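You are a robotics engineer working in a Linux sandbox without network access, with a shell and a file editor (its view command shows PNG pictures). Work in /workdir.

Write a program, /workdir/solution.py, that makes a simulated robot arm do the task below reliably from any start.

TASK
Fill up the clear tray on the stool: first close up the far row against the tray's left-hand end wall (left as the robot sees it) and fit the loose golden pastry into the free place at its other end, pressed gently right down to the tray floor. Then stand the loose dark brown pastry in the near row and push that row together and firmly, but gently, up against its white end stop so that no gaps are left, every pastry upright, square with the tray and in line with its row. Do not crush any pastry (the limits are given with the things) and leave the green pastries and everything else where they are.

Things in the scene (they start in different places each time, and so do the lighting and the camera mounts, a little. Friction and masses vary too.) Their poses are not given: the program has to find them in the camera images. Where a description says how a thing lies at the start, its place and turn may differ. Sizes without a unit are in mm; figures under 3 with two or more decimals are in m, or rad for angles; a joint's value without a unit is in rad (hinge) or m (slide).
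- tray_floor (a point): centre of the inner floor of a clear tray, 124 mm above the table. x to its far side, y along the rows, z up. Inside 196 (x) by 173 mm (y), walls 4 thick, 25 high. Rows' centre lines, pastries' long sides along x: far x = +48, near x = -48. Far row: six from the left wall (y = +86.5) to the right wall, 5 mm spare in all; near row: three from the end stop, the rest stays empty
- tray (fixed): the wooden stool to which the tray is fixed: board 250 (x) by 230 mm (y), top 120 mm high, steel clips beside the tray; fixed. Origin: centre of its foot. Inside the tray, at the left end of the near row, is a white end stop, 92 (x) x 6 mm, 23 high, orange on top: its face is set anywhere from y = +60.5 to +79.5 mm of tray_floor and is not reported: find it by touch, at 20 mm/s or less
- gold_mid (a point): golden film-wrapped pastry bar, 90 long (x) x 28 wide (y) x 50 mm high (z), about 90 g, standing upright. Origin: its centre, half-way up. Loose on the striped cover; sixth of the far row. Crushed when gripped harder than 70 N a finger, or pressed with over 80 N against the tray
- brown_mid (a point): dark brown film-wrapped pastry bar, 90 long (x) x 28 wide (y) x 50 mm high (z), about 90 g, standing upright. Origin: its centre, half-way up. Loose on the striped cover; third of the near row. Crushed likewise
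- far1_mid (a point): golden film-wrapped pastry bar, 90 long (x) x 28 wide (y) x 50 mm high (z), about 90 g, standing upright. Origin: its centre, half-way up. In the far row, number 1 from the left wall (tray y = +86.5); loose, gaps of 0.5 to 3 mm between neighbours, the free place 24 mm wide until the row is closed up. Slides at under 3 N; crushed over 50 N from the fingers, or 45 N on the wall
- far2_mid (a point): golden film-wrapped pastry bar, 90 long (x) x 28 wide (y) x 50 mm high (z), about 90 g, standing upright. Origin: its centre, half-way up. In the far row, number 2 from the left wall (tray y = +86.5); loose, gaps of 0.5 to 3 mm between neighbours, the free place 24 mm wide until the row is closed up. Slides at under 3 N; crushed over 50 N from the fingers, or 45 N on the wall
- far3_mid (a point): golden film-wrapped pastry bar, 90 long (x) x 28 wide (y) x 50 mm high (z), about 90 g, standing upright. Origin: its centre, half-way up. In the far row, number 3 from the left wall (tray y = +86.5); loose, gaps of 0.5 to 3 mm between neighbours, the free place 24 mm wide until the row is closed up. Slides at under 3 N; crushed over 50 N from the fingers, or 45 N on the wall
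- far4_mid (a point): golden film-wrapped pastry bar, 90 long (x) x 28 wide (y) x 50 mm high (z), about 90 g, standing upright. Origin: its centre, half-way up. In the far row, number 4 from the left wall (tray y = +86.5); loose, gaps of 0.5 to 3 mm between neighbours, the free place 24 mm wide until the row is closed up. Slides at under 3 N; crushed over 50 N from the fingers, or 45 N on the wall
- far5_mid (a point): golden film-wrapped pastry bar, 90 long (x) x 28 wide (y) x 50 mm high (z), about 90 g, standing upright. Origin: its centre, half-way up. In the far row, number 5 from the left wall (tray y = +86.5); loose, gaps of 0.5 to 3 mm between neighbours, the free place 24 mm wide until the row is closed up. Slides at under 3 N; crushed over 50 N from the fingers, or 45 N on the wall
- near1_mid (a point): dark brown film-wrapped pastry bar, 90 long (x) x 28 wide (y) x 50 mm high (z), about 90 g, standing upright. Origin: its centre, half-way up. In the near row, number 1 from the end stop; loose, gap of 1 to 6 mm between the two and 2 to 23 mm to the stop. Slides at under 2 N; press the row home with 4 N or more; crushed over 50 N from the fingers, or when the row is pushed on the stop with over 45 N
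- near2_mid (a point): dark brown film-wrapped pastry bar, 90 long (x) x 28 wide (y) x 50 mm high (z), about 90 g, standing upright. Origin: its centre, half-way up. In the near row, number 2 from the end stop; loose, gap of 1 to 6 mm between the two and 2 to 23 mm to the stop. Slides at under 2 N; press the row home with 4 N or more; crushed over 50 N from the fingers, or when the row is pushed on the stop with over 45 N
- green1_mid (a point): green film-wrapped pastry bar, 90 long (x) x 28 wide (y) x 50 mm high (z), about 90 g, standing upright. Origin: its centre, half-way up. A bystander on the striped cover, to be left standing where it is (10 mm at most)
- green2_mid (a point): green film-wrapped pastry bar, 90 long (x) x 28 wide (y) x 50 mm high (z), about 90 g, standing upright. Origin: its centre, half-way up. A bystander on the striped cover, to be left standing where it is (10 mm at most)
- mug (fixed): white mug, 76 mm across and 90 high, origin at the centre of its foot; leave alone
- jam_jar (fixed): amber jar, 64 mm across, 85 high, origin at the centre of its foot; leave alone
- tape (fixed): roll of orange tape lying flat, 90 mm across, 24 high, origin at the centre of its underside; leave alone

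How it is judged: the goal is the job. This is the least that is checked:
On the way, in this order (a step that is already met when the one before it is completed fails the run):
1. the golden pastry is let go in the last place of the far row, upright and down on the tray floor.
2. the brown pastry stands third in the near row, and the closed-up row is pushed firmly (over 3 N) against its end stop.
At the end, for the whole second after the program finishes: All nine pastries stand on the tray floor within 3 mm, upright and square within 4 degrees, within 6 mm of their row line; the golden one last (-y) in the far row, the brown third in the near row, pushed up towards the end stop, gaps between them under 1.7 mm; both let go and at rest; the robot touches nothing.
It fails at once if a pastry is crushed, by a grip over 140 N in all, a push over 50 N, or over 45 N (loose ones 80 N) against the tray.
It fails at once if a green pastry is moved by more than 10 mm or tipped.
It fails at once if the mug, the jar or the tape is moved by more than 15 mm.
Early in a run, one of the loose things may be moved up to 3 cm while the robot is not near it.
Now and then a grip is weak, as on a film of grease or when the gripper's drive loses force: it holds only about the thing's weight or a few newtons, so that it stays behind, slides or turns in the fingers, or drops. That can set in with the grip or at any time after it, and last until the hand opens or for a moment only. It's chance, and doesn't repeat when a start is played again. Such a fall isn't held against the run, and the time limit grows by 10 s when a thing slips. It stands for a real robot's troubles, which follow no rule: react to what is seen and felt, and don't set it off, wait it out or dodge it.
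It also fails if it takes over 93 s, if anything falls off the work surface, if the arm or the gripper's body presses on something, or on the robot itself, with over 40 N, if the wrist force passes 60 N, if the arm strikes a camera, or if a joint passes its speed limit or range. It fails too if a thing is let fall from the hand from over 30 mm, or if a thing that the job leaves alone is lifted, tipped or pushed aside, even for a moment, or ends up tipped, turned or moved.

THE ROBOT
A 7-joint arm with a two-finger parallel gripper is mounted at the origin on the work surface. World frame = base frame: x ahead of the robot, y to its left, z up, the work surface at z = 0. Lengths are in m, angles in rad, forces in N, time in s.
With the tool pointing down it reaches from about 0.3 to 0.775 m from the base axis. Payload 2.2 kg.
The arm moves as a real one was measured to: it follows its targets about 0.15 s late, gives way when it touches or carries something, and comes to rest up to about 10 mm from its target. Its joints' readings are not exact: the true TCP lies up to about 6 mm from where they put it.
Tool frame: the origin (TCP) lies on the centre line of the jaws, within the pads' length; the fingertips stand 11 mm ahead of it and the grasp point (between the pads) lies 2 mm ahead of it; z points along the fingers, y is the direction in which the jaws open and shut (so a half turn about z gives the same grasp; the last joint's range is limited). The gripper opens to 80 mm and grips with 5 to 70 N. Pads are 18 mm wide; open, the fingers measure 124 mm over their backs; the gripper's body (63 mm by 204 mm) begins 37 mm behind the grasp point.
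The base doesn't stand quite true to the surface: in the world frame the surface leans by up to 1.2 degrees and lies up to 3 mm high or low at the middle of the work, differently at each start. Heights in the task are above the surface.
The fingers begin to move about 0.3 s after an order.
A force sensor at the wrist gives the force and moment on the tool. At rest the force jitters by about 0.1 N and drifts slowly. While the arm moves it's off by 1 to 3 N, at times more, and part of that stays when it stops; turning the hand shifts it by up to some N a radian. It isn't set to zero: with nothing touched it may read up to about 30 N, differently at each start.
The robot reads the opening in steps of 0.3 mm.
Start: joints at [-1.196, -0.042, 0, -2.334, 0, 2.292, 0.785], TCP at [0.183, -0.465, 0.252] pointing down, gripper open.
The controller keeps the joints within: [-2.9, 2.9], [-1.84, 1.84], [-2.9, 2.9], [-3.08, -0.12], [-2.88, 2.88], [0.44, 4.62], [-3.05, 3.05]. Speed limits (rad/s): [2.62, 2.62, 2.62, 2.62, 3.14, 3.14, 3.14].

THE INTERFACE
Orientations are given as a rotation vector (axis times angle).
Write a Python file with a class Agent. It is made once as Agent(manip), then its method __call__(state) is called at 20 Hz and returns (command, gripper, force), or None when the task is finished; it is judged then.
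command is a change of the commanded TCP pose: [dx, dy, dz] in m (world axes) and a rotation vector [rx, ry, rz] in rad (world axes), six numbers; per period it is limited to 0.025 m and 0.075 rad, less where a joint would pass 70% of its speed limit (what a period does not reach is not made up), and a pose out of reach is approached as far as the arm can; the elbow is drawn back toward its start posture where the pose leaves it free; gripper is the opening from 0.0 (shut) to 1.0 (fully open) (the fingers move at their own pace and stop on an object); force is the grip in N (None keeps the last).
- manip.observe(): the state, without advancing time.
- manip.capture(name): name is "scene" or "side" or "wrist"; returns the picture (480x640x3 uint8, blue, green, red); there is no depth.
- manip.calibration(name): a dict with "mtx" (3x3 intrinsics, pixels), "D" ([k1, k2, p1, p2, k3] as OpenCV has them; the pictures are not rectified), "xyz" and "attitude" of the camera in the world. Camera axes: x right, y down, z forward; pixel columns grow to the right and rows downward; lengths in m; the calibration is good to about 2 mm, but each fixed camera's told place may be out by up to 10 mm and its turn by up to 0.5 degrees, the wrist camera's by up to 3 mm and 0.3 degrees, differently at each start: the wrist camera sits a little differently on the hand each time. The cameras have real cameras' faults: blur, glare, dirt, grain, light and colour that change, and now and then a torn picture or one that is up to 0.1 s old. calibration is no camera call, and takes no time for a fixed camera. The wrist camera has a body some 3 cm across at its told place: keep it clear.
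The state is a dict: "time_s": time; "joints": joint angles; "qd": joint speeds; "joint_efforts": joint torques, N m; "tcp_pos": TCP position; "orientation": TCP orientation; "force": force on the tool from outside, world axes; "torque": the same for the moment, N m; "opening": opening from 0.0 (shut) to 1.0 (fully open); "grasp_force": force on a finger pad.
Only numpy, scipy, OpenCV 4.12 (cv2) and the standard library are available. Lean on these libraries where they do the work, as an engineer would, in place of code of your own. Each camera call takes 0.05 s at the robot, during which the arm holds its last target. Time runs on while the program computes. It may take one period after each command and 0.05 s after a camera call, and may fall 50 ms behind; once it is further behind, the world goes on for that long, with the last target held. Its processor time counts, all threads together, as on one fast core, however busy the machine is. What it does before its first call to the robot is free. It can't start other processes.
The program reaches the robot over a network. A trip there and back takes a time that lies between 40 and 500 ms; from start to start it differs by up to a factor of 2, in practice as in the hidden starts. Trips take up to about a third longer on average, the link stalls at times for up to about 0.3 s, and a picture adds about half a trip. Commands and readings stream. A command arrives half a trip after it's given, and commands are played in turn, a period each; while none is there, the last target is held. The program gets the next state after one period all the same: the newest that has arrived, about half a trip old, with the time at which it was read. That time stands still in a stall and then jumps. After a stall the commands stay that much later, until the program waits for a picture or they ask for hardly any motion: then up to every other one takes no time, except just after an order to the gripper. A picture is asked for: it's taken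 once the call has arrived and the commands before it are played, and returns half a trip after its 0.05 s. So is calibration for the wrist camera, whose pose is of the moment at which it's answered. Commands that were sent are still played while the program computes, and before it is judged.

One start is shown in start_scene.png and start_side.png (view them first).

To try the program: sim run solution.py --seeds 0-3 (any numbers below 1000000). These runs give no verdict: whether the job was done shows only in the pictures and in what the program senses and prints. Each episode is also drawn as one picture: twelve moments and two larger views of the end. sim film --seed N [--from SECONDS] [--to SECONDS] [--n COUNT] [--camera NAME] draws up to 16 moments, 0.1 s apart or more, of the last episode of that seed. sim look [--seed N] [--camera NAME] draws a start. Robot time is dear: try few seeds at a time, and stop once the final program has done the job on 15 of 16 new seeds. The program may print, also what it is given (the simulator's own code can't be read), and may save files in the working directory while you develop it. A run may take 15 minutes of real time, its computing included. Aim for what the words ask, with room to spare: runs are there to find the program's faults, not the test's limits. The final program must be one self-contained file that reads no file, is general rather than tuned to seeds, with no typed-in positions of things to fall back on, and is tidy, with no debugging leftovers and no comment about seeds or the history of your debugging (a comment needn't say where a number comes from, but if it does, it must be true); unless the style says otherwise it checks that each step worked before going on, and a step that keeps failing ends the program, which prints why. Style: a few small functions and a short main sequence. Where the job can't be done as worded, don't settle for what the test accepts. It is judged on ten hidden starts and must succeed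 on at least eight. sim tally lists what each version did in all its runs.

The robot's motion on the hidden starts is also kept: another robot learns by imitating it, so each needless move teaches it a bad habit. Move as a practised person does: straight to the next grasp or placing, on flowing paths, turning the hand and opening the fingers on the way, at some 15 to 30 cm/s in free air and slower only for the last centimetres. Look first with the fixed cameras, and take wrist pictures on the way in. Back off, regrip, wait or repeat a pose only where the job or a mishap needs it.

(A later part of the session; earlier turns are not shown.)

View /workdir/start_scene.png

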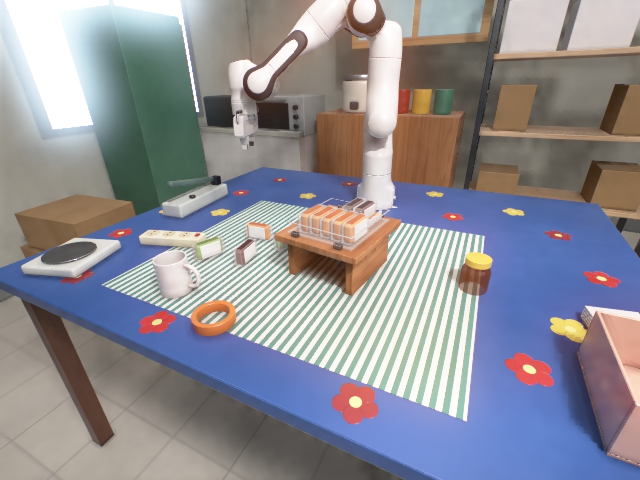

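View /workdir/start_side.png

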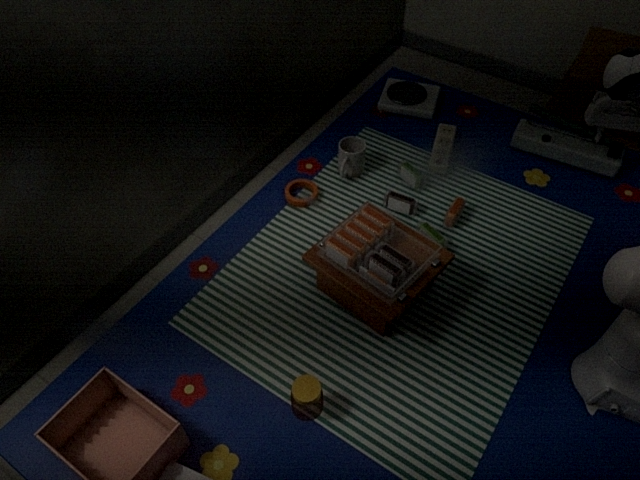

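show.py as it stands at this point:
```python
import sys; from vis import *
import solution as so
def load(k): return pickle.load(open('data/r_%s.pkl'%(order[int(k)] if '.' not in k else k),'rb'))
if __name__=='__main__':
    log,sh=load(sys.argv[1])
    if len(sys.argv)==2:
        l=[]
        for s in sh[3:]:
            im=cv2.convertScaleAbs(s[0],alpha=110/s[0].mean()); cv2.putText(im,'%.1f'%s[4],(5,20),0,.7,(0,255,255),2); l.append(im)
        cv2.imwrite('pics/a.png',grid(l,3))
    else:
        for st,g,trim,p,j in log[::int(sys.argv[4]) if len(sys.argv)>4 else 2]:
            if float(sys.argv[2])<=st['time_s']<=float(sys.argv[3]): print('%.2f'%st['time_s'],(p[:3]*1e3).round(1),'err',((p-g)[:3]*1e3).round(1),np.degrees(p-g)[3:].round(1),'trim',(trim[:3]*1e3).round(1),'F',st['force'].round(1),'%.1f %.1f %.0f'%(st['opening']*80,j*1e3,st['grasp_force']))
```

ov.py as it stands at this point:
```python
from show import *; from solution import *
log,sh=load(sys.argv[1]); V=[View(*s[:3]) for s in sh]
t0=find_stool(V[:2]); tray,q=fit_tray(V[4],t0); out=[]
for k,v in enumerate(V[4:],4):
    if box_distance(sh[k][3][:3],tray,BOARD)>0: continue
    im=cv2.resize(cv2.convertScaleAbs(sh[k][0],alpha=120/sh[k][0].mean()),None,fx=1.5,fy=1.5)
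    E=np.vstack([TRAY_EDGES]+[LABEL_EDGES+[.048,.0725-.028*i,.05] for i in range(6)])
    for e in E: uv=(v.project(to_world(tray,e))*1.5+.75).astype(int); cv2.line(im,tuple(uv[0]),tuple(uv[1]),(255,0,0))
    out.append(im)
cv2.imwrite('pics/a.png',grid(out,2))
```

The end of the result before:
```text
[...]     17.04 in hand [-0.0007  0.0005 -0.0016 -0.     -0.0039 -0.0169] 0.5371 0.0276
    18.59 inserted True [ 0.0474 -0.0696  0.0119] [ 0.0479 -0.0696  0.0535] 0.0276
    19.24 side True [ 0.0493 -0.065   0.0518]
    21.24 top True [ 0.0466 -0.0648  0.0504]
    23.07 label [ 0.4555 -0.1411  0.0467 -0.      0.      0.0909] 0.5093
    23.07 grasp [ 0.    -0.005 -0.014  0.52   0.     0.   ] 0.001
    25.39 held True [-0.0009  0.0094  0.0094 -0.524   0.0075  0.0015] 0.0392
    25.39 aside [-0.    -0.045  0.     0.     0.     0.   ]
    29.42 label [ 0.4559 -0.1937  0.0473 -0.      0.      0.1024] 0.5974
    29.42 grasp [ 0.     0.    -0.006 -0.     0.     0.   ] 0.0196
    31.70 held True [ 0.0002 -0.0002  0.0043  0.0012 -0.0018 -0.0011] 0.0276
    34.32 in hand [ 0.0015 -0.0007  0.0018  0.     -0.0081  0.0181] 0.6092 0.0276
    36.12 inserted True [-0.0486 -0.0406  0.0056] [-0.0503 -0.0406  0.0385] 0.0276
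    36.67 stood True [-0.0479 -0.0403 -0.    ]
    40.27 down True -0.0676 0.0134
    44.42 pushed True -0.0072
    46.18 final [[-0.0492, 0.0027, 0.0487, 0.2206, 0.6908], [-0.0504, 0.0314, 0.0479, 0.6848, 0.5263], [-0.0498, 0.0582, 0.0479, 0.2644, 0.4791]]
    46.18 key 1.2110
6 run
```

```bash
cd /workdir && python3 show.py 21 21.2 26.3 2 | cut -c1-150; python3 show.py 21 5.5 11 5 | cut -c1-150;  python3 show.py 1.2461 24.4 28.8 4 | cut -c1-150; python3 show.py 1.2421 19.4 20.6 1 | cut -c1-150
```

```text
21.21 [533.7 174.2 232.5] err [-0.6 -2.2 11.8] [-0.6  0.1  0.9] trim [0.9 1.2 3.8] F [-8.9  8.5 -1.9] 27.6 0.0 30
21.31 [534.3 174.2 227.1] err [ 0.  -2.6 10.5] [-0.6  0.1  0.7] trim [0.8 1.5 3.7] F [-9.2  8.3 -2.1] 27.6 0.0 30
21.41 [534.7 174.7 222.4] err [ 0.4 -2.4 10. ] [-0.5  0.1  0.3] trim [0.8 1.8 3.8] F [-9.6  8.5 -1.9] 27.6 0.0 30
21.51 [534.7 175.6 218.2] err [ 0.3 -1.5 10.5] [-0.5  0.1 -0.2] trim [0.7 2.  3.8] F [-9.3  8.3 -2.1] 27.6 0.0 30
21.61 [534.5 176.5 214.3] err [ 0.2 -0.7 11.4] [-0.5  0.1 -0.5] trim [0.6 2.1 3.8] F [-9.6  8.5 -2. ] 27.6 0.0 30
21.71 [534.4 176.8 210.2] err [ 0.1 -0.3 11.7] [-0.4 -0.  -0.6] trim [0.6 2.2 3.8] F [-9.5  9.1 -1.8] 27.6 0.0 30
21.81 [534.4 176.7 205.5] err [ 0.1 -0.5  9.9] [-0.4 -0.1 -0.6] trim [0.6 2.3 3.8] F [-9.3  8.7 -2.2] 27.6 0.0 30
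21.91 [534.4 176.4 200.7] err [ 0.1 -0.8  6.1] [-0.3 -0.1 -0.7] trim [0.6 2.4 3.8] F [-8.9  8.9 -2.1] 27.6 0.0 30
22.01 [534.9 176.4 198.8] err [ 0.6 -0.7 -0.2] [-0.2 -0.2 -0.7] trim [0.5 2.6 3.8] F [-10.3   8.9   3.8] 27.6 0.0 30
22.11 [535.2 176.6 198.8] err [ 0.8 -0.5 -1.7] [-0.2 -0.3 -0.7] trim [0.4 2.7 3.8] F [-10.7   8.    3.5] 27.6 0.0 30
22.21 [535.2 176.7 198.8] err [ 0.8 -0.4 -5.1] [-0.3 -0.3 -0.7] trim [0.2 2.8 3.8] F [-10.9   7.7   3.6] 27.6 0.0 30
22.31 [535.4 176.7 199.1] err [ 1.  -0.3 -9.5] [-0.2 -0.4 -0.8] trim [-0.   2.9  3.8] F [-8.8  8.4 -0.9] 27.6 0.0 30
22.41 [535.  176.9 200.3] err [  0.7  -0.  -13.4] [-0.1 -0.2 -1. ] trim [-0.2  2.9  3.8] F [-9.2  8.7 -2.9] 27.6 0.0 30
22.51 [534.5 177.1 205.1] err [  0.2   0.3 -13.6] [ 0.2  0.1 -1. ] trim [-0.2  2.9  3.8] F [-9.4  8.2 -2.4] 27.6 0.0 30
22.61 [534.8 177.2 212. ] err [  0.4   0.3 -11.6] [ 0.6  0.4 -0.8] trim [-0.3  2.9  3.8] F [-8.9  8.8 -1.7] 27.6 0.0 30
22.71 [534.9 176.7 218.2] err [  0.5  -0.1 -10.4] [ 0.8  0.6 -0.4] trim [-0.4  2.9  3.8] F [-8.4  8.5 -2.2] 27.6 0.0 30
22.81 [534.7 176.3 223.1] err [  0.5  -0.5 -10. ] [ 0.9  0.6 -0.1] trim [-0.4  3.   3.8] F [-9.2  8.1 -2. ] 27.6 0.0 30
22.91 [534.5 176.4 227.5] err [ 0.9 -0.8 -8.1] [0.9 0.6 0. ] trim [-0.5  3.   3.8] F [-9.2  8.4 -2.2] 27.6 0.0 30
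23.01 [534.4 176.9 232.1] err [ 1.5 -0.9 -3. ] [0.8 0.5 0.1] trim [-0.5  3.   3.8] F [-9.2  8.3 -2.1] 27.6 0.0 30
23.11 [534.2 177.6 236.1] err [ 1.6 -0.5  4.4] [0.8 0.4 0.2] trim [-0.6  3.   3.8] F [-9.1  8.2 -1.1] 27.6 0.0 30
23.21 [533.8 178.8 238.2] err [ 1.3  0.6 11.1] [0.8 0.3 0.4] trim [-0.7  2.8  3.4] F [-9.   8.6 -1.6] 27.6 0.0 30
23.31 [532.3 180.1 237.2] err [-0.1  1.7 14.5] [0.7 0.4 0.5] trim [-0.6  2.4  3. ] F [-9.   8.8 -1.3] 27.6 0.0 30
23.41 [530.  180.8 232.6] err [-2.5  2.  14. ] [0.7 0.4 0.4] trim [-0.2  1.9  2.9] F [-9.1  8.7 -1.7] 27.6 0.0 30
23.51 [529.2 181.4 225.6] err [-3.4  2.3 11.1] [0.7 0.4 0. ] trim [0.4 1.4 2.9] F [-9.7  5.8 10.6] 27.6 0.0 30
23.61 [530.2 181.7 225.3] err [-2.4  2.3 15.3] [ 0.7  0.2 -0.1] trim [0.8 0.7 2.9] F [-10.9   8.4   6. ] 27.6 0.0 30
23.71 [530.3 181.8 225.2] err [-2.3  2.4 19.9] [ 0.4  0.  -0. ] trim [1.2 0.1 2.9] F [-12.    8.2  10.3] 27.6 0.0 30
23.81 [530.4 181.9 225.1] err [-2.1  2.5 -0. ] [ 0.2 -0.2  0. ] trim [ 1.6 -0.5  2.8] F [-12.9   8.4  14.2] 27.6 0.0 30
23.91 [530.8 181.9 224.9] err [-1.6  2.3 -1. ] [ 0.2 -0.3  0.1] trim [ 2.  -1.   2.9] F [-14.6   8.3  19.1] 27.6 0.0 30
24.01 [531.6 181.9 225.6] err [-0.4  1.8 -2.7] [ 0.2 -0.5  0.1] trim [ 2.2 -1.5  2.8] F [-10.1   9.1   2.5] 27.6 0.0 30
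24.11 [532.  180.8 225.6] err [ 0.6 -0.  -6.4] [ 0.1 -0.5 -0. ] trim [ 2.3 -1.8  2.8] F [-10.2   8.7   1.8] 27.6 0.0 30
24.21 [532.5 180.3 226.1] err [ 1.5 -0.7 -9.2] [ 0.1 -0.5 -0.1] trim [ 2.3 -1.9  2.8] F [-9.   8.6 -1.9] 27.6 0.0 30
24.31 [531.7 179.7 228.2] err [ 0.6 -0.2 -8.7] [-0.2 -0.1 -0.1] trim [ 2.4 -1.9  2.8] F [-9.4  8.9 -2.2] 27.6 0.0 30
24.41 [532.  179.8 233. ] err [ 0.4  1.5 -3.9] [-0.3  0.1 -0.1] trim [ 2.3 -1.7  2.8] F [-9.   8.4 -2.4] 27.6 0.0 30
24.51 [532.8 179.5 237.3] err [0.8 2.6 1.9] [-0.4  0.1 -0.2] trim [ 2.  -1.6  2.8] F [-9.3  9.3 -1.6] 27.6 0.0 30
24.61 [533.5 177.7 238.9] err [1.3 1.4 6.7] [-0.4  0.1 -0.3] trim [ 1.6 -1.5  2.5] F [-9.4  8.8 -1.8] 27.6 0.0 30
24.71 [534.5 174.5 238.8] err [ 2.3 -1.7 11.2] [-0.4  0.1 -0.1] trim [ 1.2 -1.1  2. ] F [-8.7  8.9 -1.8] 27.6 0.0 30
24.81 [534.2 171.3 236.9] err [ 2.  -5.1 13.7] [-0.5  0.2  0. ] trim [ 0.7 -0.2  1.6] F [-9.1  8.1 -1.7] 27.6 0.0 30
24.91 [533.4 170.3 230.8] err [ 1.1 -6.5 11.7] [-0.5  0.2  0.1] trim [0.4 0.9 1.5] F [-9.4  8.8 -0.7] 27.6 0.0 30
25.01 [532.8 170.8 223.3] err [ 0.5 -6.4  8.4] [-0.4  0.2  0.2] trim [0.3 1.9 1.5] F [-9.1  8.2 -2.2] 27.6 0.0 30
25.11 [532.7 172.3 217.7] err [ 0.3 -5.1  7.1] [-0.4  0.1  0.3] trim [0.2 2.8 1.7] F [-9.1  8.4 -2.3] 27.6 0.0 30
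25.21 [532.6 174.5 213.9] err [ 0.2 -2.9  8.1] [-0.3  0.1  0.5] trim [0.2 3.3 1.9] F [-8.5  8.4 -2.4] 27.6 0.0 30
25.31 [532.3 176.6 210.5] err [-0.1 -0.8  9.6] [-0.3  0.   0.5] trim [0.2 3.5 2. ] F [-9.7  8.8 -1.8] 27.6 0.0 30
25.41 [531.9 178.  206.6] err [-0.4  0.6  9.5] [-0.2 -0.1  0.3] trim [0.2 3.5 1.9] F [-9.   8.3 -2.1] 27.6 0.0 30
25.51 [531.7 178.3 202. ] err [-0.6  0.9  6.9] [-0.2 -0.1  0.1] trim [0.3 3.3 1.9] F [-8.9  8.4 -1.6] 27.6 0.0 30
25.61 [531.7 177.9 197.3] err [-0.6  0.6  2.8] [-0.2 -0.1  0. ] trim [0.5 3.2 2. ] F [-8.9  8.3 -1.8] 27.6 0.0 30
25.71 [531.7 177.4 193.7] err [-0.7 -0.5 -0.8] [-0.2 -0.  -0. ] trim [0.6 3.2 2.1] F [-9.   8.4 -2.7] 27.6 0.0 30
25.81 [531.7 177.1 192.1] err [-0.8 -2.  -2.4] [-0.2  0.  -0. ] trim [0.7 3.2 2.6] F [-9.4  8.5 -2.2] 27.6 0.0 30
25.91 [531.7 177.2 191.9] err [-1.  -3.2 -2.6] [-0.2  0.  -0. ] trim [0.8 3.2 3.1] F [-9.2  8.4 -1.9] 27.6 0.0 30
26.01 [531.3 178.2 191.9] err [-1.5 -3.3 -2.6] [-0.2  0.   0. ] trim [1.  3.2 3.6] F [-9.1  8.5 -1.9] 27.6 0.0 30
26.11 [531.2 180.2 192.4] err [-1.4  0.2 -2.1] [-0.2 -0.   0.1] trim [1.3 3.1 4.1] F [-9.3  4.4 -2.4] 27.6 34.0 30
26.21 [531.7 180.2 192.9] err [-1.   0.2 -1.6] [-0.2 -0.1 -0. ] trim [1.5 3.1 4.4] F [-10.3   5.3  -2. ] 27.6 34.0 30
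5.55 [503.  160.4 289.7] err [  4.6 -47.5   4.2] [  0.1  -0.8 -15.3] trim [ 1.6 -3.   2.3] F [-10.9   8.2  -1.1] 40.1 40.0 0
5.80 [499.8 201.  286. ] err [  1.7 -10.3   1. ] [-0.2 -0.4 -3.4] trim [ 1.5 -3.1  2.4] F [-8.8  8.  -1.4] 40.1 40.0 0
6.05 [498.2 208.8 284.5] err [ 0.1 -2.5 -0.4] [-0.2 -0.2  0.1] trim [ 1.5 -2.7  2.7] F [-10.2   7.6  -1.3] 40.1 40.0 0
6.55 [498.9 209.3 284.7] err [ 0.5 -1.5  0.7] [-0.3 -0.3  2.9] trim [ 1.2 -1.7  2.9] F [-9.8  7.5 -1.3] 40.1 40.0 0
6.80 [498.7 210.4 284. ] err [-2.2  2.8  5.8] [-0.2 -0.5 14.3] trim [ 0.8 -1.   3. ] F [-10.    7.6  -0.7] 40.1 40.0 0
7.05 [499.  209.5 278.6] err [-4.8  5.6  7.1] [-0.2 -0.2 18.3] trim [ 0.9 -1.1  3.1] F [-9.3  8.2 -1.9] 40.1 40.0 0
7.30 [502.7 204.7 272.4] err [-4.1  4.5  7.7] [-0.1 -0.1 18.9] trim [ 1.  -1.2  3.1] F [-8.7  8.1 -2.2] 40.1 40.0 0
7.55 [505.9 201.1 265.6] err [-3.7  4.7  7.6] [-0.2 -0.1 19. ] trim [ 1.1 -1.2  3.2] F [-9.3  8.6 -1. ] 40.1 40.0 0
7.80 [509.4 196.1 259. ] err [-3.2  3.5  7.7] [-0.5 -0.2 18.9] trim [ 1.1 -1.1  3.2] F [-10.1   8.7  -0.9] 40.1 40.0 0
8.05 [512.4 191.8 252.3] err [-3.1  2.9  7.7] [-0.5 -0.4 18.6] trim [ 1.  -1.   3.3] F [-9.5  8.3 -1.2] 40.1 40.0 0
8.30 [515.  188.4 245.4] err [-3.4  3.2  7.6] [-0.4 -0.5 18.6] trim [ 1.  -0.8  3.3] F [-8.5  8.9 -1.1] 40.1 40.0 0
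8.55 [518.1 184.9 238.8] err [-3.2  3.5  7.8] [-0.4 -0.6 18.6] trim [ 1.  -0.7  3.3] F [-8.7  9.3 -0.6] 40.1 40.0 0
8.80 [521.5 181.6 232. ] err [-2.7  3.9  7.6] [-0.5 -0.5 18.6] trim [ 1.  -0.7  3.3] F [-9.   8.5 -1.6] 40.1 40.0 0
9.05 [523.2 177.7 224.1] err [-3.8  3.8  6.5] [-0.6 -0.6 18.6] trim [ 1.  -0.6  3.4] F [-8.8  8.  -1.3] 40.1 40.0 0
9.30 [525.7 174.1 217.7] err [-4.3  3.9  7. ] [-0.5 -0.8 18.4] trim [ 1.  -0.5  3.6] F [-8.2  8.3 -0.4] 40.1 40.0 0
9.55 [528.4 170.6 210.9] err [-3.   2.2 11. ] [-0.3 -0.7 10.6] trim [ 1.2 -0.5  3.7] F [-8.   8.3 -0.8] 40.1 40.0 0
9.80 [531.2 166.4 201.1] err [-0.3 -2.2 15.8] [-0.3 -0.2  1.2] trim [ 1.3 -0.1  4.2] F [-8.5  8.3 -1. ] 40.1 40.0 0
10.05 [532.  165.9 187. ] err [ 0.3 -4.8 14.4] [-0.3 -0.  -0.3] trim [1.2 0.9 4.2] F [-7.8  8.2 -1.1] 40.1 40.0 0
10.30 [532.1 168.6 174.2] err [ 0.4 -2.4 13.9] [-0.2 -0.1 -0.1] trim [0.9 1.9 4.4] F [-8.   8.3 -1. ] 40.1 40.0 0
10.55 [531.4 170.8 162.2] err [-0.3 -0.1  8.5] [-0.1 -0.1  0. ] trim [0.9 2.2 4.4] F [-8.   7.8 -1.1] 40.1 40.0 0
10.80 [530.9 170.7 154.9] err [-1.  -1.8  1.4] [-0.1 -0.2 -0. ] trim [1.2 2.2 4.4] F [-8.4  8.  -0.9] 40.1 40.0 0
24.72 [ 569.1 -105.6  155. ] err [-0.9  1.8  0.1] [ 0.3  0.9 -1.1] trim [ 5.5  1.3 -2.2] F [ 14.  -10.5  -2. ] 40.1 44.5 0
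24.93 [ 569.1 -105.6  154.9] err [-1.7 -0.6  2.5] [ 0.7  0.8 -7.2] trim [ 5.8  0.5 -2.2] F [ 13.7 -10.4  -2. ] 40.1 44.5 0
25.12 [ 571.4 -107.3  152.8] err [-0.9 -7.   5.2] [  1.3  -0.2 -15.2] trim [ 5.9  0.3 -2.1] F [ 14.  -10.2  -2.2] 43.7 44.5 0
25.32 [ 575.8 -104.8  145.8] err [ 1.9 -9.2  3.1] [  0.9  -0.7 -17.5] trim [ 5.6  0.6 -1.8] F [ 13.3 -10.   -2.7] 44.6 44.5 0
25.52 [577.5 -99.  140.9] err [ 2.  -8.2  3. ] [  0.8  -0.7 -17.9] trim [ 5.2  0.7 -1.5] F [ 13.5 -10.5  -2.3] 44.6 44.5 0
25.73 [578.  -94.2 136.8] err [ 0.9 -8.3  3.9] [  0.7  -0.5 -18. ] trim [ 4.9  0.9 -1.2] F [ 14.  -11.2  -2.4] 44.6 44.5 0
25.92 [578.9 -90.3 131.7] err [ 0.3 -9.1  3.7] [  0.7  -0.4 -18.6] trim [ 4.7  1.  -0.9] F [ 14.2 -11.3  -2.8] 44.6 44.5 0
26.12 [581.1 -85.4 126.2] err [ 1.  -9.   3.1] [  0.7  -0.3 -18.1] trim [ 4.4  1.2 -0.5] F [ 13.  -10.8  -2.3] 44.6 44.5 0
26.32 [581.9 -80.6 120.9] err [ 0.2 -9.   2.6] [  0.8  -0.1 -18.1] trim [ 4.1  1.4 -0.2] F [ 13.9 -10.6  -1.3] 44.6 44.5 0
26.52 [582.8 -75.9 116.3] err [-0.5 -9.1  3. ] [  0.9  -0.  -18.1] trim [4.  1.6 0.2] F [ 14.1 -10.6  -2.3] 44.6 44.5 0
26.73 [583.8 -71.2 111.8] err [-1.1 -9.2  3.4] [  1.   -0.  -18.1] trim [3.9 1.8 0.6] F [ 14.3 -10.5  -2.1] 44.6 44.5 0
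26.93 [584.9 -66.6 107.1] err [-1.5 -9.3  3.7] [  1.2  -0.1 -18. ] trim [3.8 2.  0.9] F [ 14.6 -11.   -2.6] 44.6 44.5 0
27.12 [586.2 -62.  102.4] err [-2.6 -6.8 12.1] [  1.   -0.1 -13.8] trim [3.7 2.3 1.2] F [ 13.4 -10.8  -2.5] 44.6 44.5 0
27.32 [589.  -56.9  94.2] err [-3.   0.4 25.6] [ 0.2 -0.  -4. ] trim [3.6 2.6 1.6] F [ 14.7 -10.4  -1.3] 44.6 44.5 0
27.52 [593.3 -53.8  75.3] err [-0.4  4.8 18.6] [ 0.  -0.2  0.2] trim [3.2 2.3 1.8] F [14.2 -9.8 -2.2] 44.6 44.5 0
27.73 [594.7 -56.3  59.5] err [-0.4  3.5 12.5] [ 0.1 -0.2  0.2] trim [2.7 1.6 1.8] F [ 13.6 -10.8  -2.3] 44.6 44.5 0
27.93 [595.5 -57.4  50.1] err [-0.4  2.9  8.7] [-0.1  0.1  0.4] trim [2.3 0.9 1.9] F [ 14.5 -10.8  -2.1] 44.6 44.5 0
28.12 [595.6 -59.5  42.8] err [-0.4  0.9  2. ] [-0.2  0.3  0.4] trim [2.2 0.4 1.9] F [ 14.1 -10.5  -2.2] 44.6 0.0 0
28.32 [595.3 -60.3  41.2] err [-0.7  0.1  0.3] [-0.2  0.4  0.2] trim [2.4 0.3 1.9] F [ 14.1 -10.8  -2.2] 44.6 0.0 0
28.52 [595.6 -60.1  41.4] err [-0.4  0.3  0.5] [-0.2  0.3  0.1] trim [2.6 0.3 1.9] F [ 14.  -10.8  -2. ] 41.9 0.0 0
28.73 [596.  -60.2  41.5] err [0.1 0.2 0.4] [-0.1  0.1  0. ] trim [2.7 0.2 1.7] F [ 13.9 -10.8  -1.7] 30.0 0.0 29
19.43 [604.2 192.  221.9] err [ 1.3 -2.6 10.3] [-0.6 -0.   0.3] trim [2.3 0.3 2.8] F [ 12.5 -26.   -7.4] 27.6 0.0 30
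19.48 [604.4 192.  219.3] err [ 1.5 -2.8  9.8] [-0.6 -0.   0.3] trim [2.2 0.4 2.8] F [ 12.4 -26.   -7.3] 27.6 0.0 30
19.53 [604.5 192.  217. ] err [ 1.6 -2.9  9.7] [-0.6 -0.   0.2] trim [2.1 0.6 2.8] F [ 12.6 -26.1  -7. ] 27.6 0.0 30
19.58 [604.7 192.2 214.9] err [ 1.7 -2.8  9.9] [-0.7 -0.   0.2] trim [1.9 0.8 2.8] F [ 12.9 -25.9  -7.2] 27.6 0.0 30
19.63 [604.7 192.3 212.9] err [ 1.7 -2.7 10.3] [-0.7 -0.   0.2] trim [1.8 1.  2.8] F [ 12.3 -25.2  -7.4] 27.6 0.0 30
19.68 [604.7 192.5 211. ] err [ 1.7 -2.5 10.8] [-0.7 -0.1  0.2] trim [1.6 1.2 2.8] F [ 12.5 -25.6  -6.7] 27.6 0.0 30
19.73 [604.6 192.7 209. ] err [ 1.6 -2.3 11.4] [-0.7 -0.1  0.2] trim [1.4 1.4 2.8] F [ 12.4 -26.1  -7. ] 27.6 0.0 30
19.78 [604.6 192.9 207.1] err [ 1.5 -2.1 11.9] [-0.7 -0.1  0.2] trim [1.3 1.5 2.9] F [ 12.8 -25.8  -7. ] 27.6 0.0 30
19.83 [604.5 193.1 204.9] err [ 1.4 -1.9 12. ] [-0.7 -0.1  0.2] trim [1.2 1.7 2.9] F [ 12.8 -25.9  -7.1] 27.6 0.0 30
19.88 [604.4 193.2 202.7] err [ 1.2 -1.8 11.8] [-0.7 -0.1  0.2] trim [1.  1.9 2.9] F [ 12.7 -26.   -7.2] 27.6 0.0 30
19.93 [604.2 193.4 200.3] err [ 1.1 -1.6 11.1] [-0.7 -0.2  0.2] trim [0.9 2.  2.8] F [ 12.9 -26.   -7.2] 27.6 0.0 30
19.98 [604.1 193.5 197.9] err [ 0.9 -1.4  9.7] [-0.7 -0.2  0.2] trim [0.9 2.1 2.9] F [ 12.7 -26.2  -7.3] 27.6 0.0 30
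20.03 [604.3 193.9 197.1] err [ 1.2 -1.  -0. ] [-0.6 -0.3  0.2] trim [0.7 2.2 2.9] F [ 12.1 -26.5  -0.8] 27.6 0.0 30
20.08 [604.4 193.9 197.1] err [ 1.2 -1.  -0.3] [-0.6 -0.3  0.1] trim [0.6 2.3 2.9] F [ 10.9 -26.5   1.2] 27.6 0.0 30
20.13 [604.3 194.  197.1] err [ 1.2 -1.  -0.9] [-0.6 -0.3  0.1] trim [0.5 2.4 2.9] F [ 11.  -26.6   2.2] 27.6 0.0 30
20.18 [604.4 194.  197.1] err [ 1.2 -1.  -1.9] [-0.6 -0.3  0. ] trim [0.4 2.5 2.9] F [ 10.8 -26.9   2.7] 27.6 0.0 30
20.23 [604.4 194.  197.2] err [ 1.2 -0.9 -3.3] [-0.5 -0.2 -0.1] trim [0.3 2.6 2.9] F [ 11.1 -26.8  -0.1] 27.6 0.0 30
20.28 [604.4 194.  197.2] err [ 1.2 -0.8 -5.2] [-0.5 -0.2 -0.1] trim [0.1 2.7 2.9] F [ 11.1 -26.9  -0.7] 27.6 0.0 30
20.33 [604.5 194.  197.3] err [ 1.1 -0.8 -7.4] [-0.4 -0.2 -0.2] trim [-0.   2.8  2.9] F [ 11.7 -26.8  -2.1] 27.6 0.0 30
20.38 [604.4 194.  197.4] err [ 1.1 -0.7 -9.7] [-0.3 -0.2 -0.3] trim [-0.1  2.9  2.9] F [ 12.  -26.7  -4.2] 27.6 0.0 30
20.43 [604.5 194.2 197.6] err [  1.   -0.5 -12. ] [-0.2 -0.2 -0.5] trim [-0.3  3.   2.9] F [ 12.6 -26.   -6.6] 27.6 0.0 30
20.48 [604.2 194.5 198.3] err [  0.8  -0.1 -13.9] [-0.1 -0.2 -0.6] trim [-0.4  3.   2.9] F [ 12.9 -25.7  -8. ] 27.6 0.0 30
20.53 [603.8 194.7 199.8] err [  0.3   0.2 -14.9] [ 0.  -0.  -0.7] trim [-0.4  3.   2.9] F [ 12.6 -25.5  -8.6] 27.6 0.0 30
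20.58 [603.6 194.9 202.3] err [  0.    0.4 -14.8] [ 0.1  0.1 -0.9] trim [-0.4  3.   2.9] F [ 12.7 -24.9  -8. ] 27.6 0.0 30
```

```bash
cd /workdir && python3 - <<'E'
from show import *
np.set_printoptions(precision=3)
for k,t0,ts in (('21',21.8,(22.06,22.16)),('21',23.3,(23.8,23.9)),('1.2421',19.9,(20.08,20.18))):
    log,sh=load(k); T=np.array([l[0]['time_s'] for l in log]); a=log[np.abs(T-t0).argmin()][0]
    for t in ts:
        b=log[np.abs(T-t).argmin()][0]; F=b['force']-a['force']; M=b['torque']-a['torque']; print(k,t,F,M,'lever x %.3f y %.3f'%(-M[1]/F[2],M[0]/F[2]))
log,sh=load('21')
for t0,t in ((27.3,27.9),(38.2,38.7)):
    T=np.array([l[0]['time_s'] for l in log]); a=log[np.abs(T-t0).argmin()][0];b=log[np.abs(T-t).argmin()][0]; F=b['force']-a['force']; M=b['torque']-a['torque']; print(F,M)
for k,t0,t in (('21',11.,12.5),('1.2421',8.2,9.9)):
    log,sh=load(k);T=np.array([l[0]['time_s'] for l in log]); a=log[np.abs(T-t0).argmin()][0];b=log[np.abs(T-t).argmin()][0]; F=b['force']-a['force']; M=b['torque']-a['torque']; print(F,M)
E
python3 ov.py 1.2421
```

View /workdir/pics/a.png

```text
21 22.06 [-0.722 -0.865  4.646] [-0.212  0.062 -0.047] lever x -0.013 y -0.046
21 22.16 [-1.409 -0.947  5.886] [-0.201  0.199 -0.044] lever x -0.034 y -0.034
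21 23.8 [-3.89  -0.361 15.542] [0.177 1.34  0.052] lever x -0.086 y 0.011
21 23.9 [-5.605 -0.525 20.438] [0.242 1.655 0.094] lever x -0.081 y 0.012
1.2421 20.08 [-1.74  -0.503  8.424] [-0.26   0.557  0.005] lever x -0.066 y -0.031
1.2421 20.18 [-1.862 -0.893  9.885] [-0.402  0.503  0.05 ] lever x -0.051 y -0.041
[0.194 0.189 4.193] [-0.059 -0.011  0.002]
[-1.472 -0.348  4.265] [-0.051  0.203 -0.002]
[-1.578 -9.346  5.744] [-1.857  0.454  0.184]
[-1.66  -9.249  2.201] [-1.977  0.24   0.073]
```

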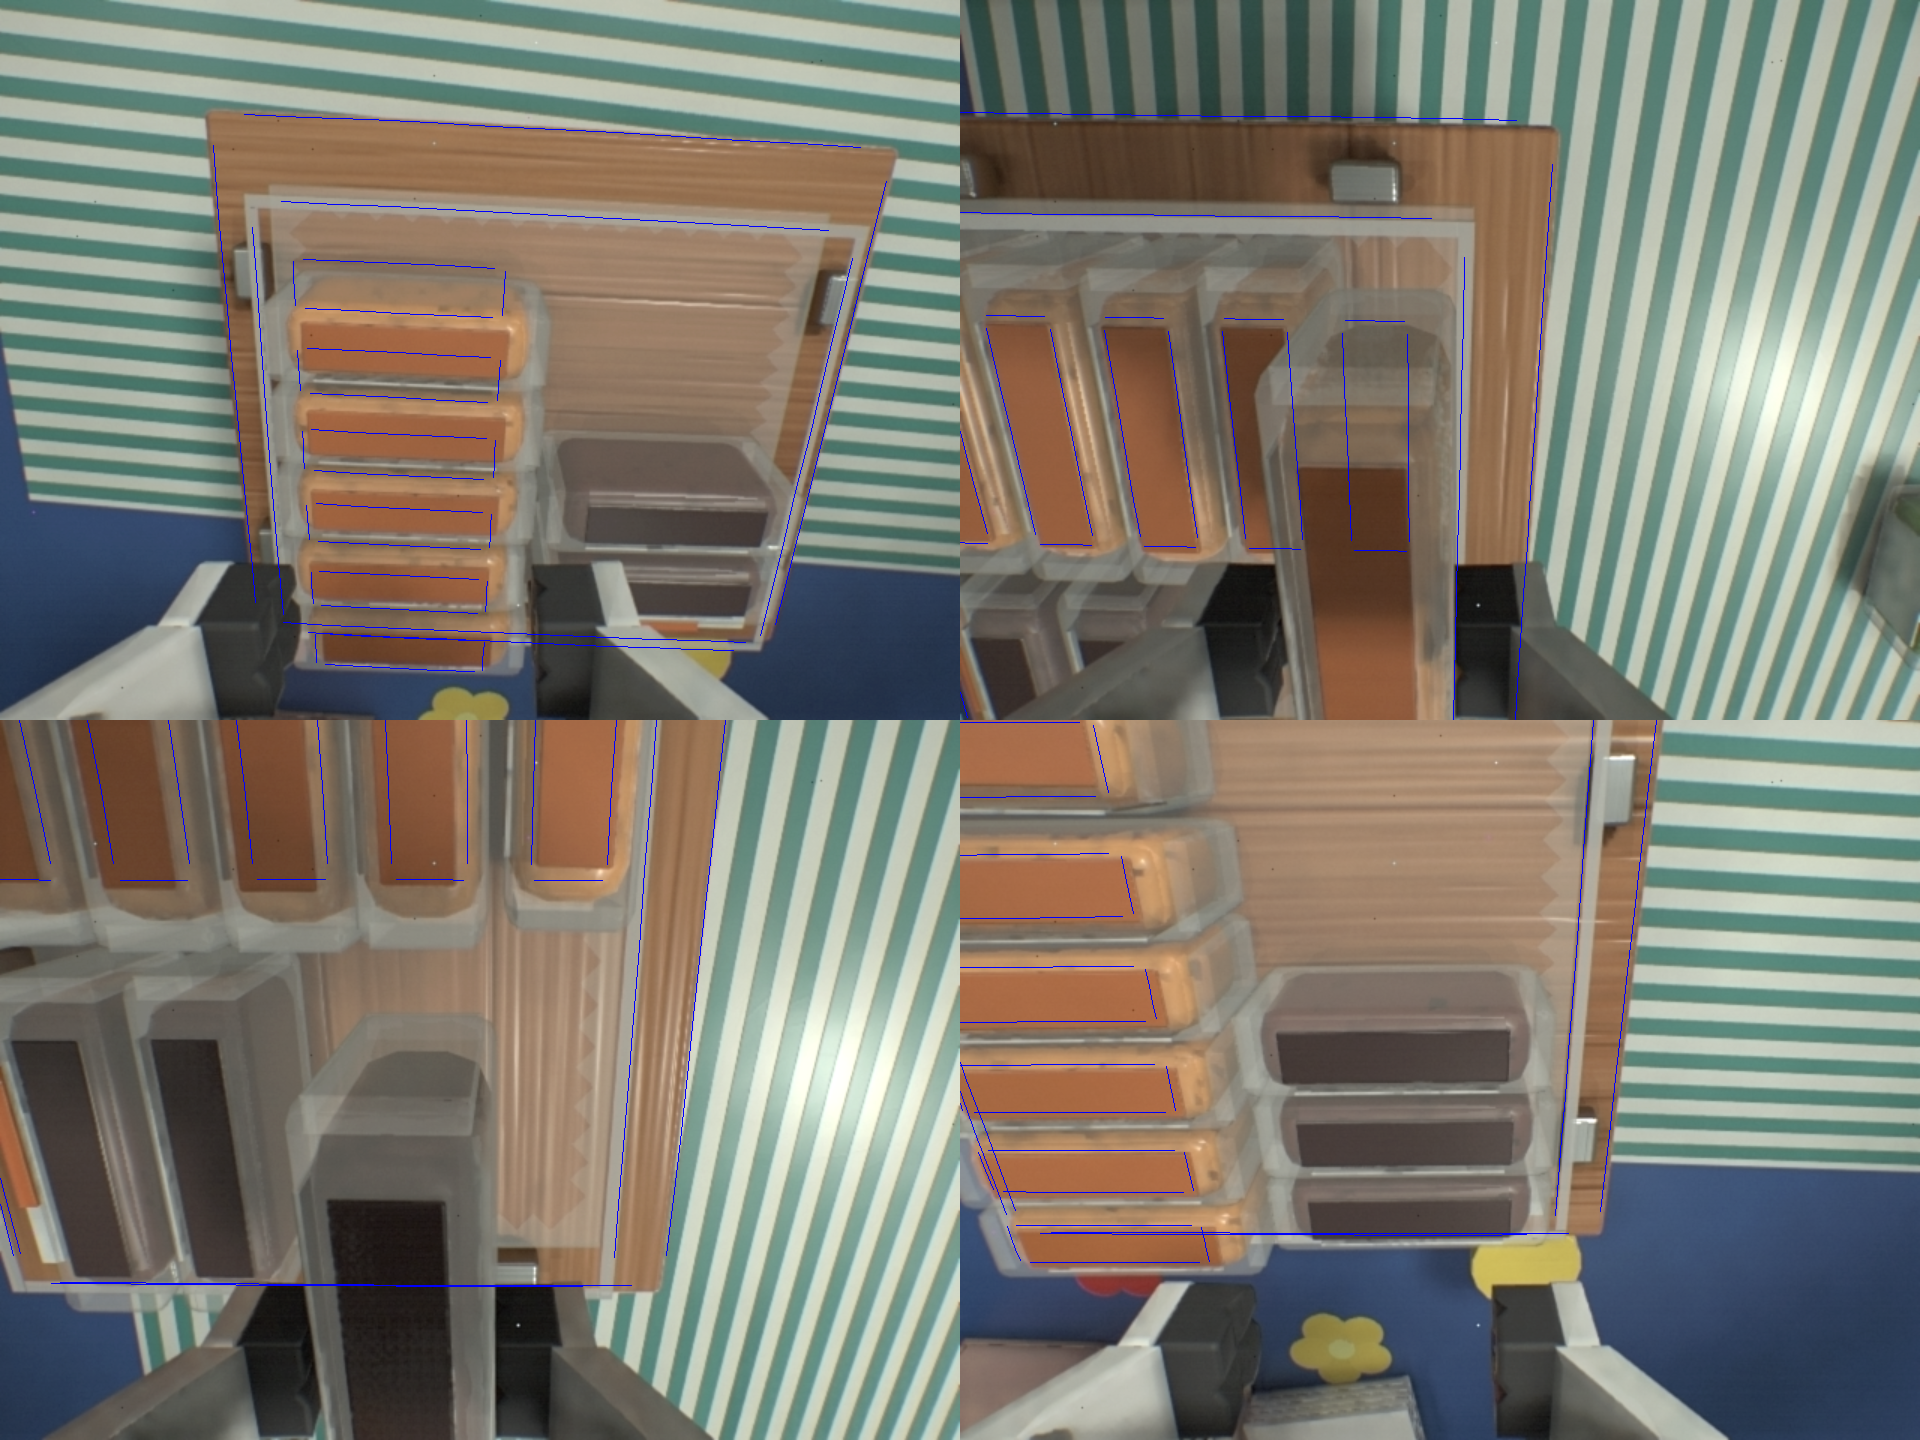

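```bash
cd /workdir && sim film --seed 100 --from 19.6 --to 22.6 --n 16 --camera wrist; python3 show.py 1.2559 19 22.4 2 | cut -c1-150
```

```text
picture: /workdir/pics/part_3_100.png
19.00 [660.8  28.7 195.5] err [ 0.4 -1.1  3.9] [-0.5 -0.1 -0.1] trim [ 1.2 -0.3  2.4] F [ 17.1 -17.8  -9.7] 27.6 0.0 30
19.10 [660.5  28.8 191.8] err [ 0.  -1.6  0.3] [-0.5 -0.  -0.1] trim [ 1.2 -0.2  2.5] F [ 17.3 -17.8  -9.6] 27.6 0.0 30
19.20 [660.2  28.8 190. ] err [-0.4 -2.8 -1.5] [-0.6  0.  -0.1] trim [ 1.2 -0.2  2.7] F [ 17.5 -17.5  -9.8] 27.6 0.0 30
19.30 [660.1  28.9 189.7] err [-0.6 -3.9 -1.9] [-0.6  0.  -0.1] trim [ 1.2 -0.2  3.1] F [ 17.4 -17.8  -9.5] 27.6 0.0 30
19.40 [660.1  29.2 189.7] err [-0.8 -4.8 -1.9] [-0.6  0.  -0. ] trim [ 1.2 -0.2  3.5] F [ 17.5 -18.   -9.4] 27.6 0.0 30
19.50 [660.1  29.8 189.7] err [-1.  -5.3 -1.9] [-0.7  0.   0. ] trim [ 1.3 -0.2  3.8] F [ 17.4 -18.1  -9.6] 27.6 0.0 30
19.60 [660.1  30.9 189.7] err [-1.2 -5.4 -1.8] [-0.7  0.   0.1] trim [ 1.3 -0.2  4.2] F [ 17.6 -17.8  -9.8] 27.6 0.0 30
19.70 [660.4  32.3 190.1] err [-1.1 -5.3 -1.4] [-0.6 -0.   0.1] trim [ 1.4 -0.2  4.5] F [ 17.4 -17.7  -9.7] 27.6 0.0 30
19.80 [661.   33.5 190.9] err [ 0.1 -0.  -0.6] [-0.5 -0.1  0.1] trim [ 1.4 -0.2  4.7] F [ 16.2 -20.7  -9.5] 27.6 34.0 30
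19.90 [661.3  33.4 191.2] err [ 0.4 -0.2 -0.4] [-0.5 -0.1  0.1] trim [ 1.3 -0.2  4.8] F [ 16.9 -19.4  -9.7] 27.6 34.0 30
20.00 [661.3  33.1 191.2] err [ 0.5 -0.5 -0.3] [-0.4 -0.1 -0.1] trim [ 1.2 -0.1  4.8] F [ 17.1 -17.8  -9.3] 27.6 34.0 30
20.10 [661.4  32.3 191.2] err [ 0.5 -1.2 -0.3] [-0.3 -0.1 -0.3] trim [1.2 0.1 4.9] F [ 17.2 -17.9  -9.7] 27.6 34.0 30
20.20 [661.4  32.  191.3] err [ 0.6 -1.5 -0.3] [-0.1 -0.1 -0.5] trim [1.  0.4 4.9] F [ 17.1 -18.   -8.9] 29.1 34.0 0
20.30 [661.9  32.3 191.8] err [ 1.  -1.2  0.3] [-0.  -0.1 -0.6] trim [0.9 0.7 4.9] F [ 17.2 -17.9  -8.6] 33.3 0.0 0
20.40 [662.1  32.8 192. ] err [ 1.2 -0.8  0.5] [ 0.  -0.1 -0.6] trim [0.6 0.9 4.8] F [ 17.2 -17.9  -8.7] 33.9 0.0 0
20.50 [662.1  33.2 192.1] err [ 1.2 -0.4  0.5] [ 0.1 -0.1 -0.6] trim [0.4 1.  4.7] F [ 17.3 -17.8  -8.7] 33.9 0.0 0
20.60 [662.   33.5 192. ] err [ 1.2 -0.1  0.5] [ 0.1 -0.1 -0.5] trim [0.2 1.  4.6] F [ 17.4 -17.7  -8.7] 33.9 0.0 0
20.70 [662.   33.6 192. ] err [1.1 0.1 0.5] [ 0.1 -0.1 -0.4] trim [-0.1  1.   4.5] F [ 17.1 -17.8  -8.6] 28.5 0.0 0
20.80 [662.   33.7 192. ] err [1.1 0.1 0.5] [ 0.1 -0.1 -0.3] trim [-0.3  1.   4.4] F [ 17.3 -17.8  -8.7] 19.3 0.0 0
20.90 [662.   33.7 192. ] err [1.1 0.1 0.5] [ 0.1 -0.1 -0.2] trim [-0.5  0.9  4.3] F [ 17.2 -17.8  -8.7] 9.2 0.0 0
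21.00 [662.   33.6 192. ] err [1.1 0.1 1.2] [ 0.  -0.1 -0.1] trim [-0.7  0.9  4.3] F [ 17.3 -17.9  -8.7] 1.5 0.0 0
21.10 [662.   33.6 191.9] err [1.1 0.1 2.8] [ 0.  -0.1 -0.1] trim [-1.   0.9  4.3] F [ 17.3 -18.   -8.8] 0.6 0.0 0
21.20 [662.   33.6 191.9] err [1.1 0.1 4.4] [ 0.  -0.1 -0. ] trim [-1.2  0.9  4.3] F [ 17.3 -17.9  -8.7] 0.6 0.0 0
21.30 [661.9  33.6 191.8] err [1.1 0.1 5.9] [ 0.  -0.1  0. ] trim [-1.4  0.9  4.3] F [ 17.4 -18.   -8.4] 0.6 0.0 0
21.40 [661.2  33.6 191. ] err [0.3 0.1 6.7] [ 0. -0.  0.] trim [-1.5  0.9  4.3] F [ 17.5 -17.6  -8.8] 0.6 0.0 0
21.50 [660.1  33.5 189.4] err [-0.8 -0.   6.7] [-0.   0.1  0. ] trim [-1.4  0.9  4.3] F [ 17.3 -17.5  -8.6] 0.6 0.0 0
21.60 [659.6  33.5 188.1] err [-1.3 -0.   7. ] [-0.   0.1  0.1] trim [-1.1  0.9  4.3] F [ 17.4 -17.8  -5.9] 0.6 0.0 1
21.70 [659.6  33.4 188.1] err [-1.2 -0.1  7.8] [-0.   0.1  0. ] trim [-0.9  0.9  4.3] F [ 16.2 -17.7  -3.9] 0.6 0.0 2
21.80 [659.7  33.5 188. ] err [-1.2 -0.   7.7] [-0.   0.1  0. ] trim [-0.7  0.9  4.3] F [ 16.  -17.7  -2.7] 0.6 0.0 3
21.90 [659.8  33.4 188. ] err [-1.1 -0.1 -0.7] [-0.  0.  0.] trim [-0.4  0.9  4.3] F [ 15.8 -17.8  -1.7] 0.6 40.0 3
22.00 [659.8  33.4 188. ] err [-1.1  0.1 -4.3] [-0.1  0.   0. ] trim [-0.2  1.   4.3] F [ 15.7 -17.8  -1.6] 0.6 40.0 3
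22.10 [659.9  33.4 188.1] err [ -0.6   3.2 -10.3] [-0.   0.   0.6] trim [-0.   1.   4.3] F [ 16.8 -17.7  -5.9] 0.6 40.0 1
22.20 [660.2  33.4 188.6] err [  0.8  14.7 -14.4] [-0.  -0.   2.5] trim [0.1 1.  4.3] F [ 17.4 -17.8  -9.1] 0.6 40.0 0
22.30 [660.5  32.6 192.4] err [  3.1  35.1 -11.3] [ 0. -0.  6.] trim [0.2 1.1 4.3] F [ 17.5 -17.8  -9.8] 5.9 40.0 0
22.40 [660.   28.3 200.9] err [ 5.1 56.9 -2.3] [0.3 0.1 9.5] trim [0.2 1.1 4.3] F [ 16.8 -16.1  -8.2] 15.2 40.0 0
```

View /workdir/pics/part_3_100.png

```bash
cd /workdir && python3 - <<'E'
from show import *
l=[]
for k in ['12','21','1.2559','1.2421','1.2461','1.2110','1','15']:
    log,sh=load(k); s=sh[-2]; l.append(cv2.convertScaleAbs(s[0],alpha=120/s[0].mean())[:200,120:520])
cv2.imwrite('pics/a.png',grid(l,4))
E
```

View /workdir/pics/a.png

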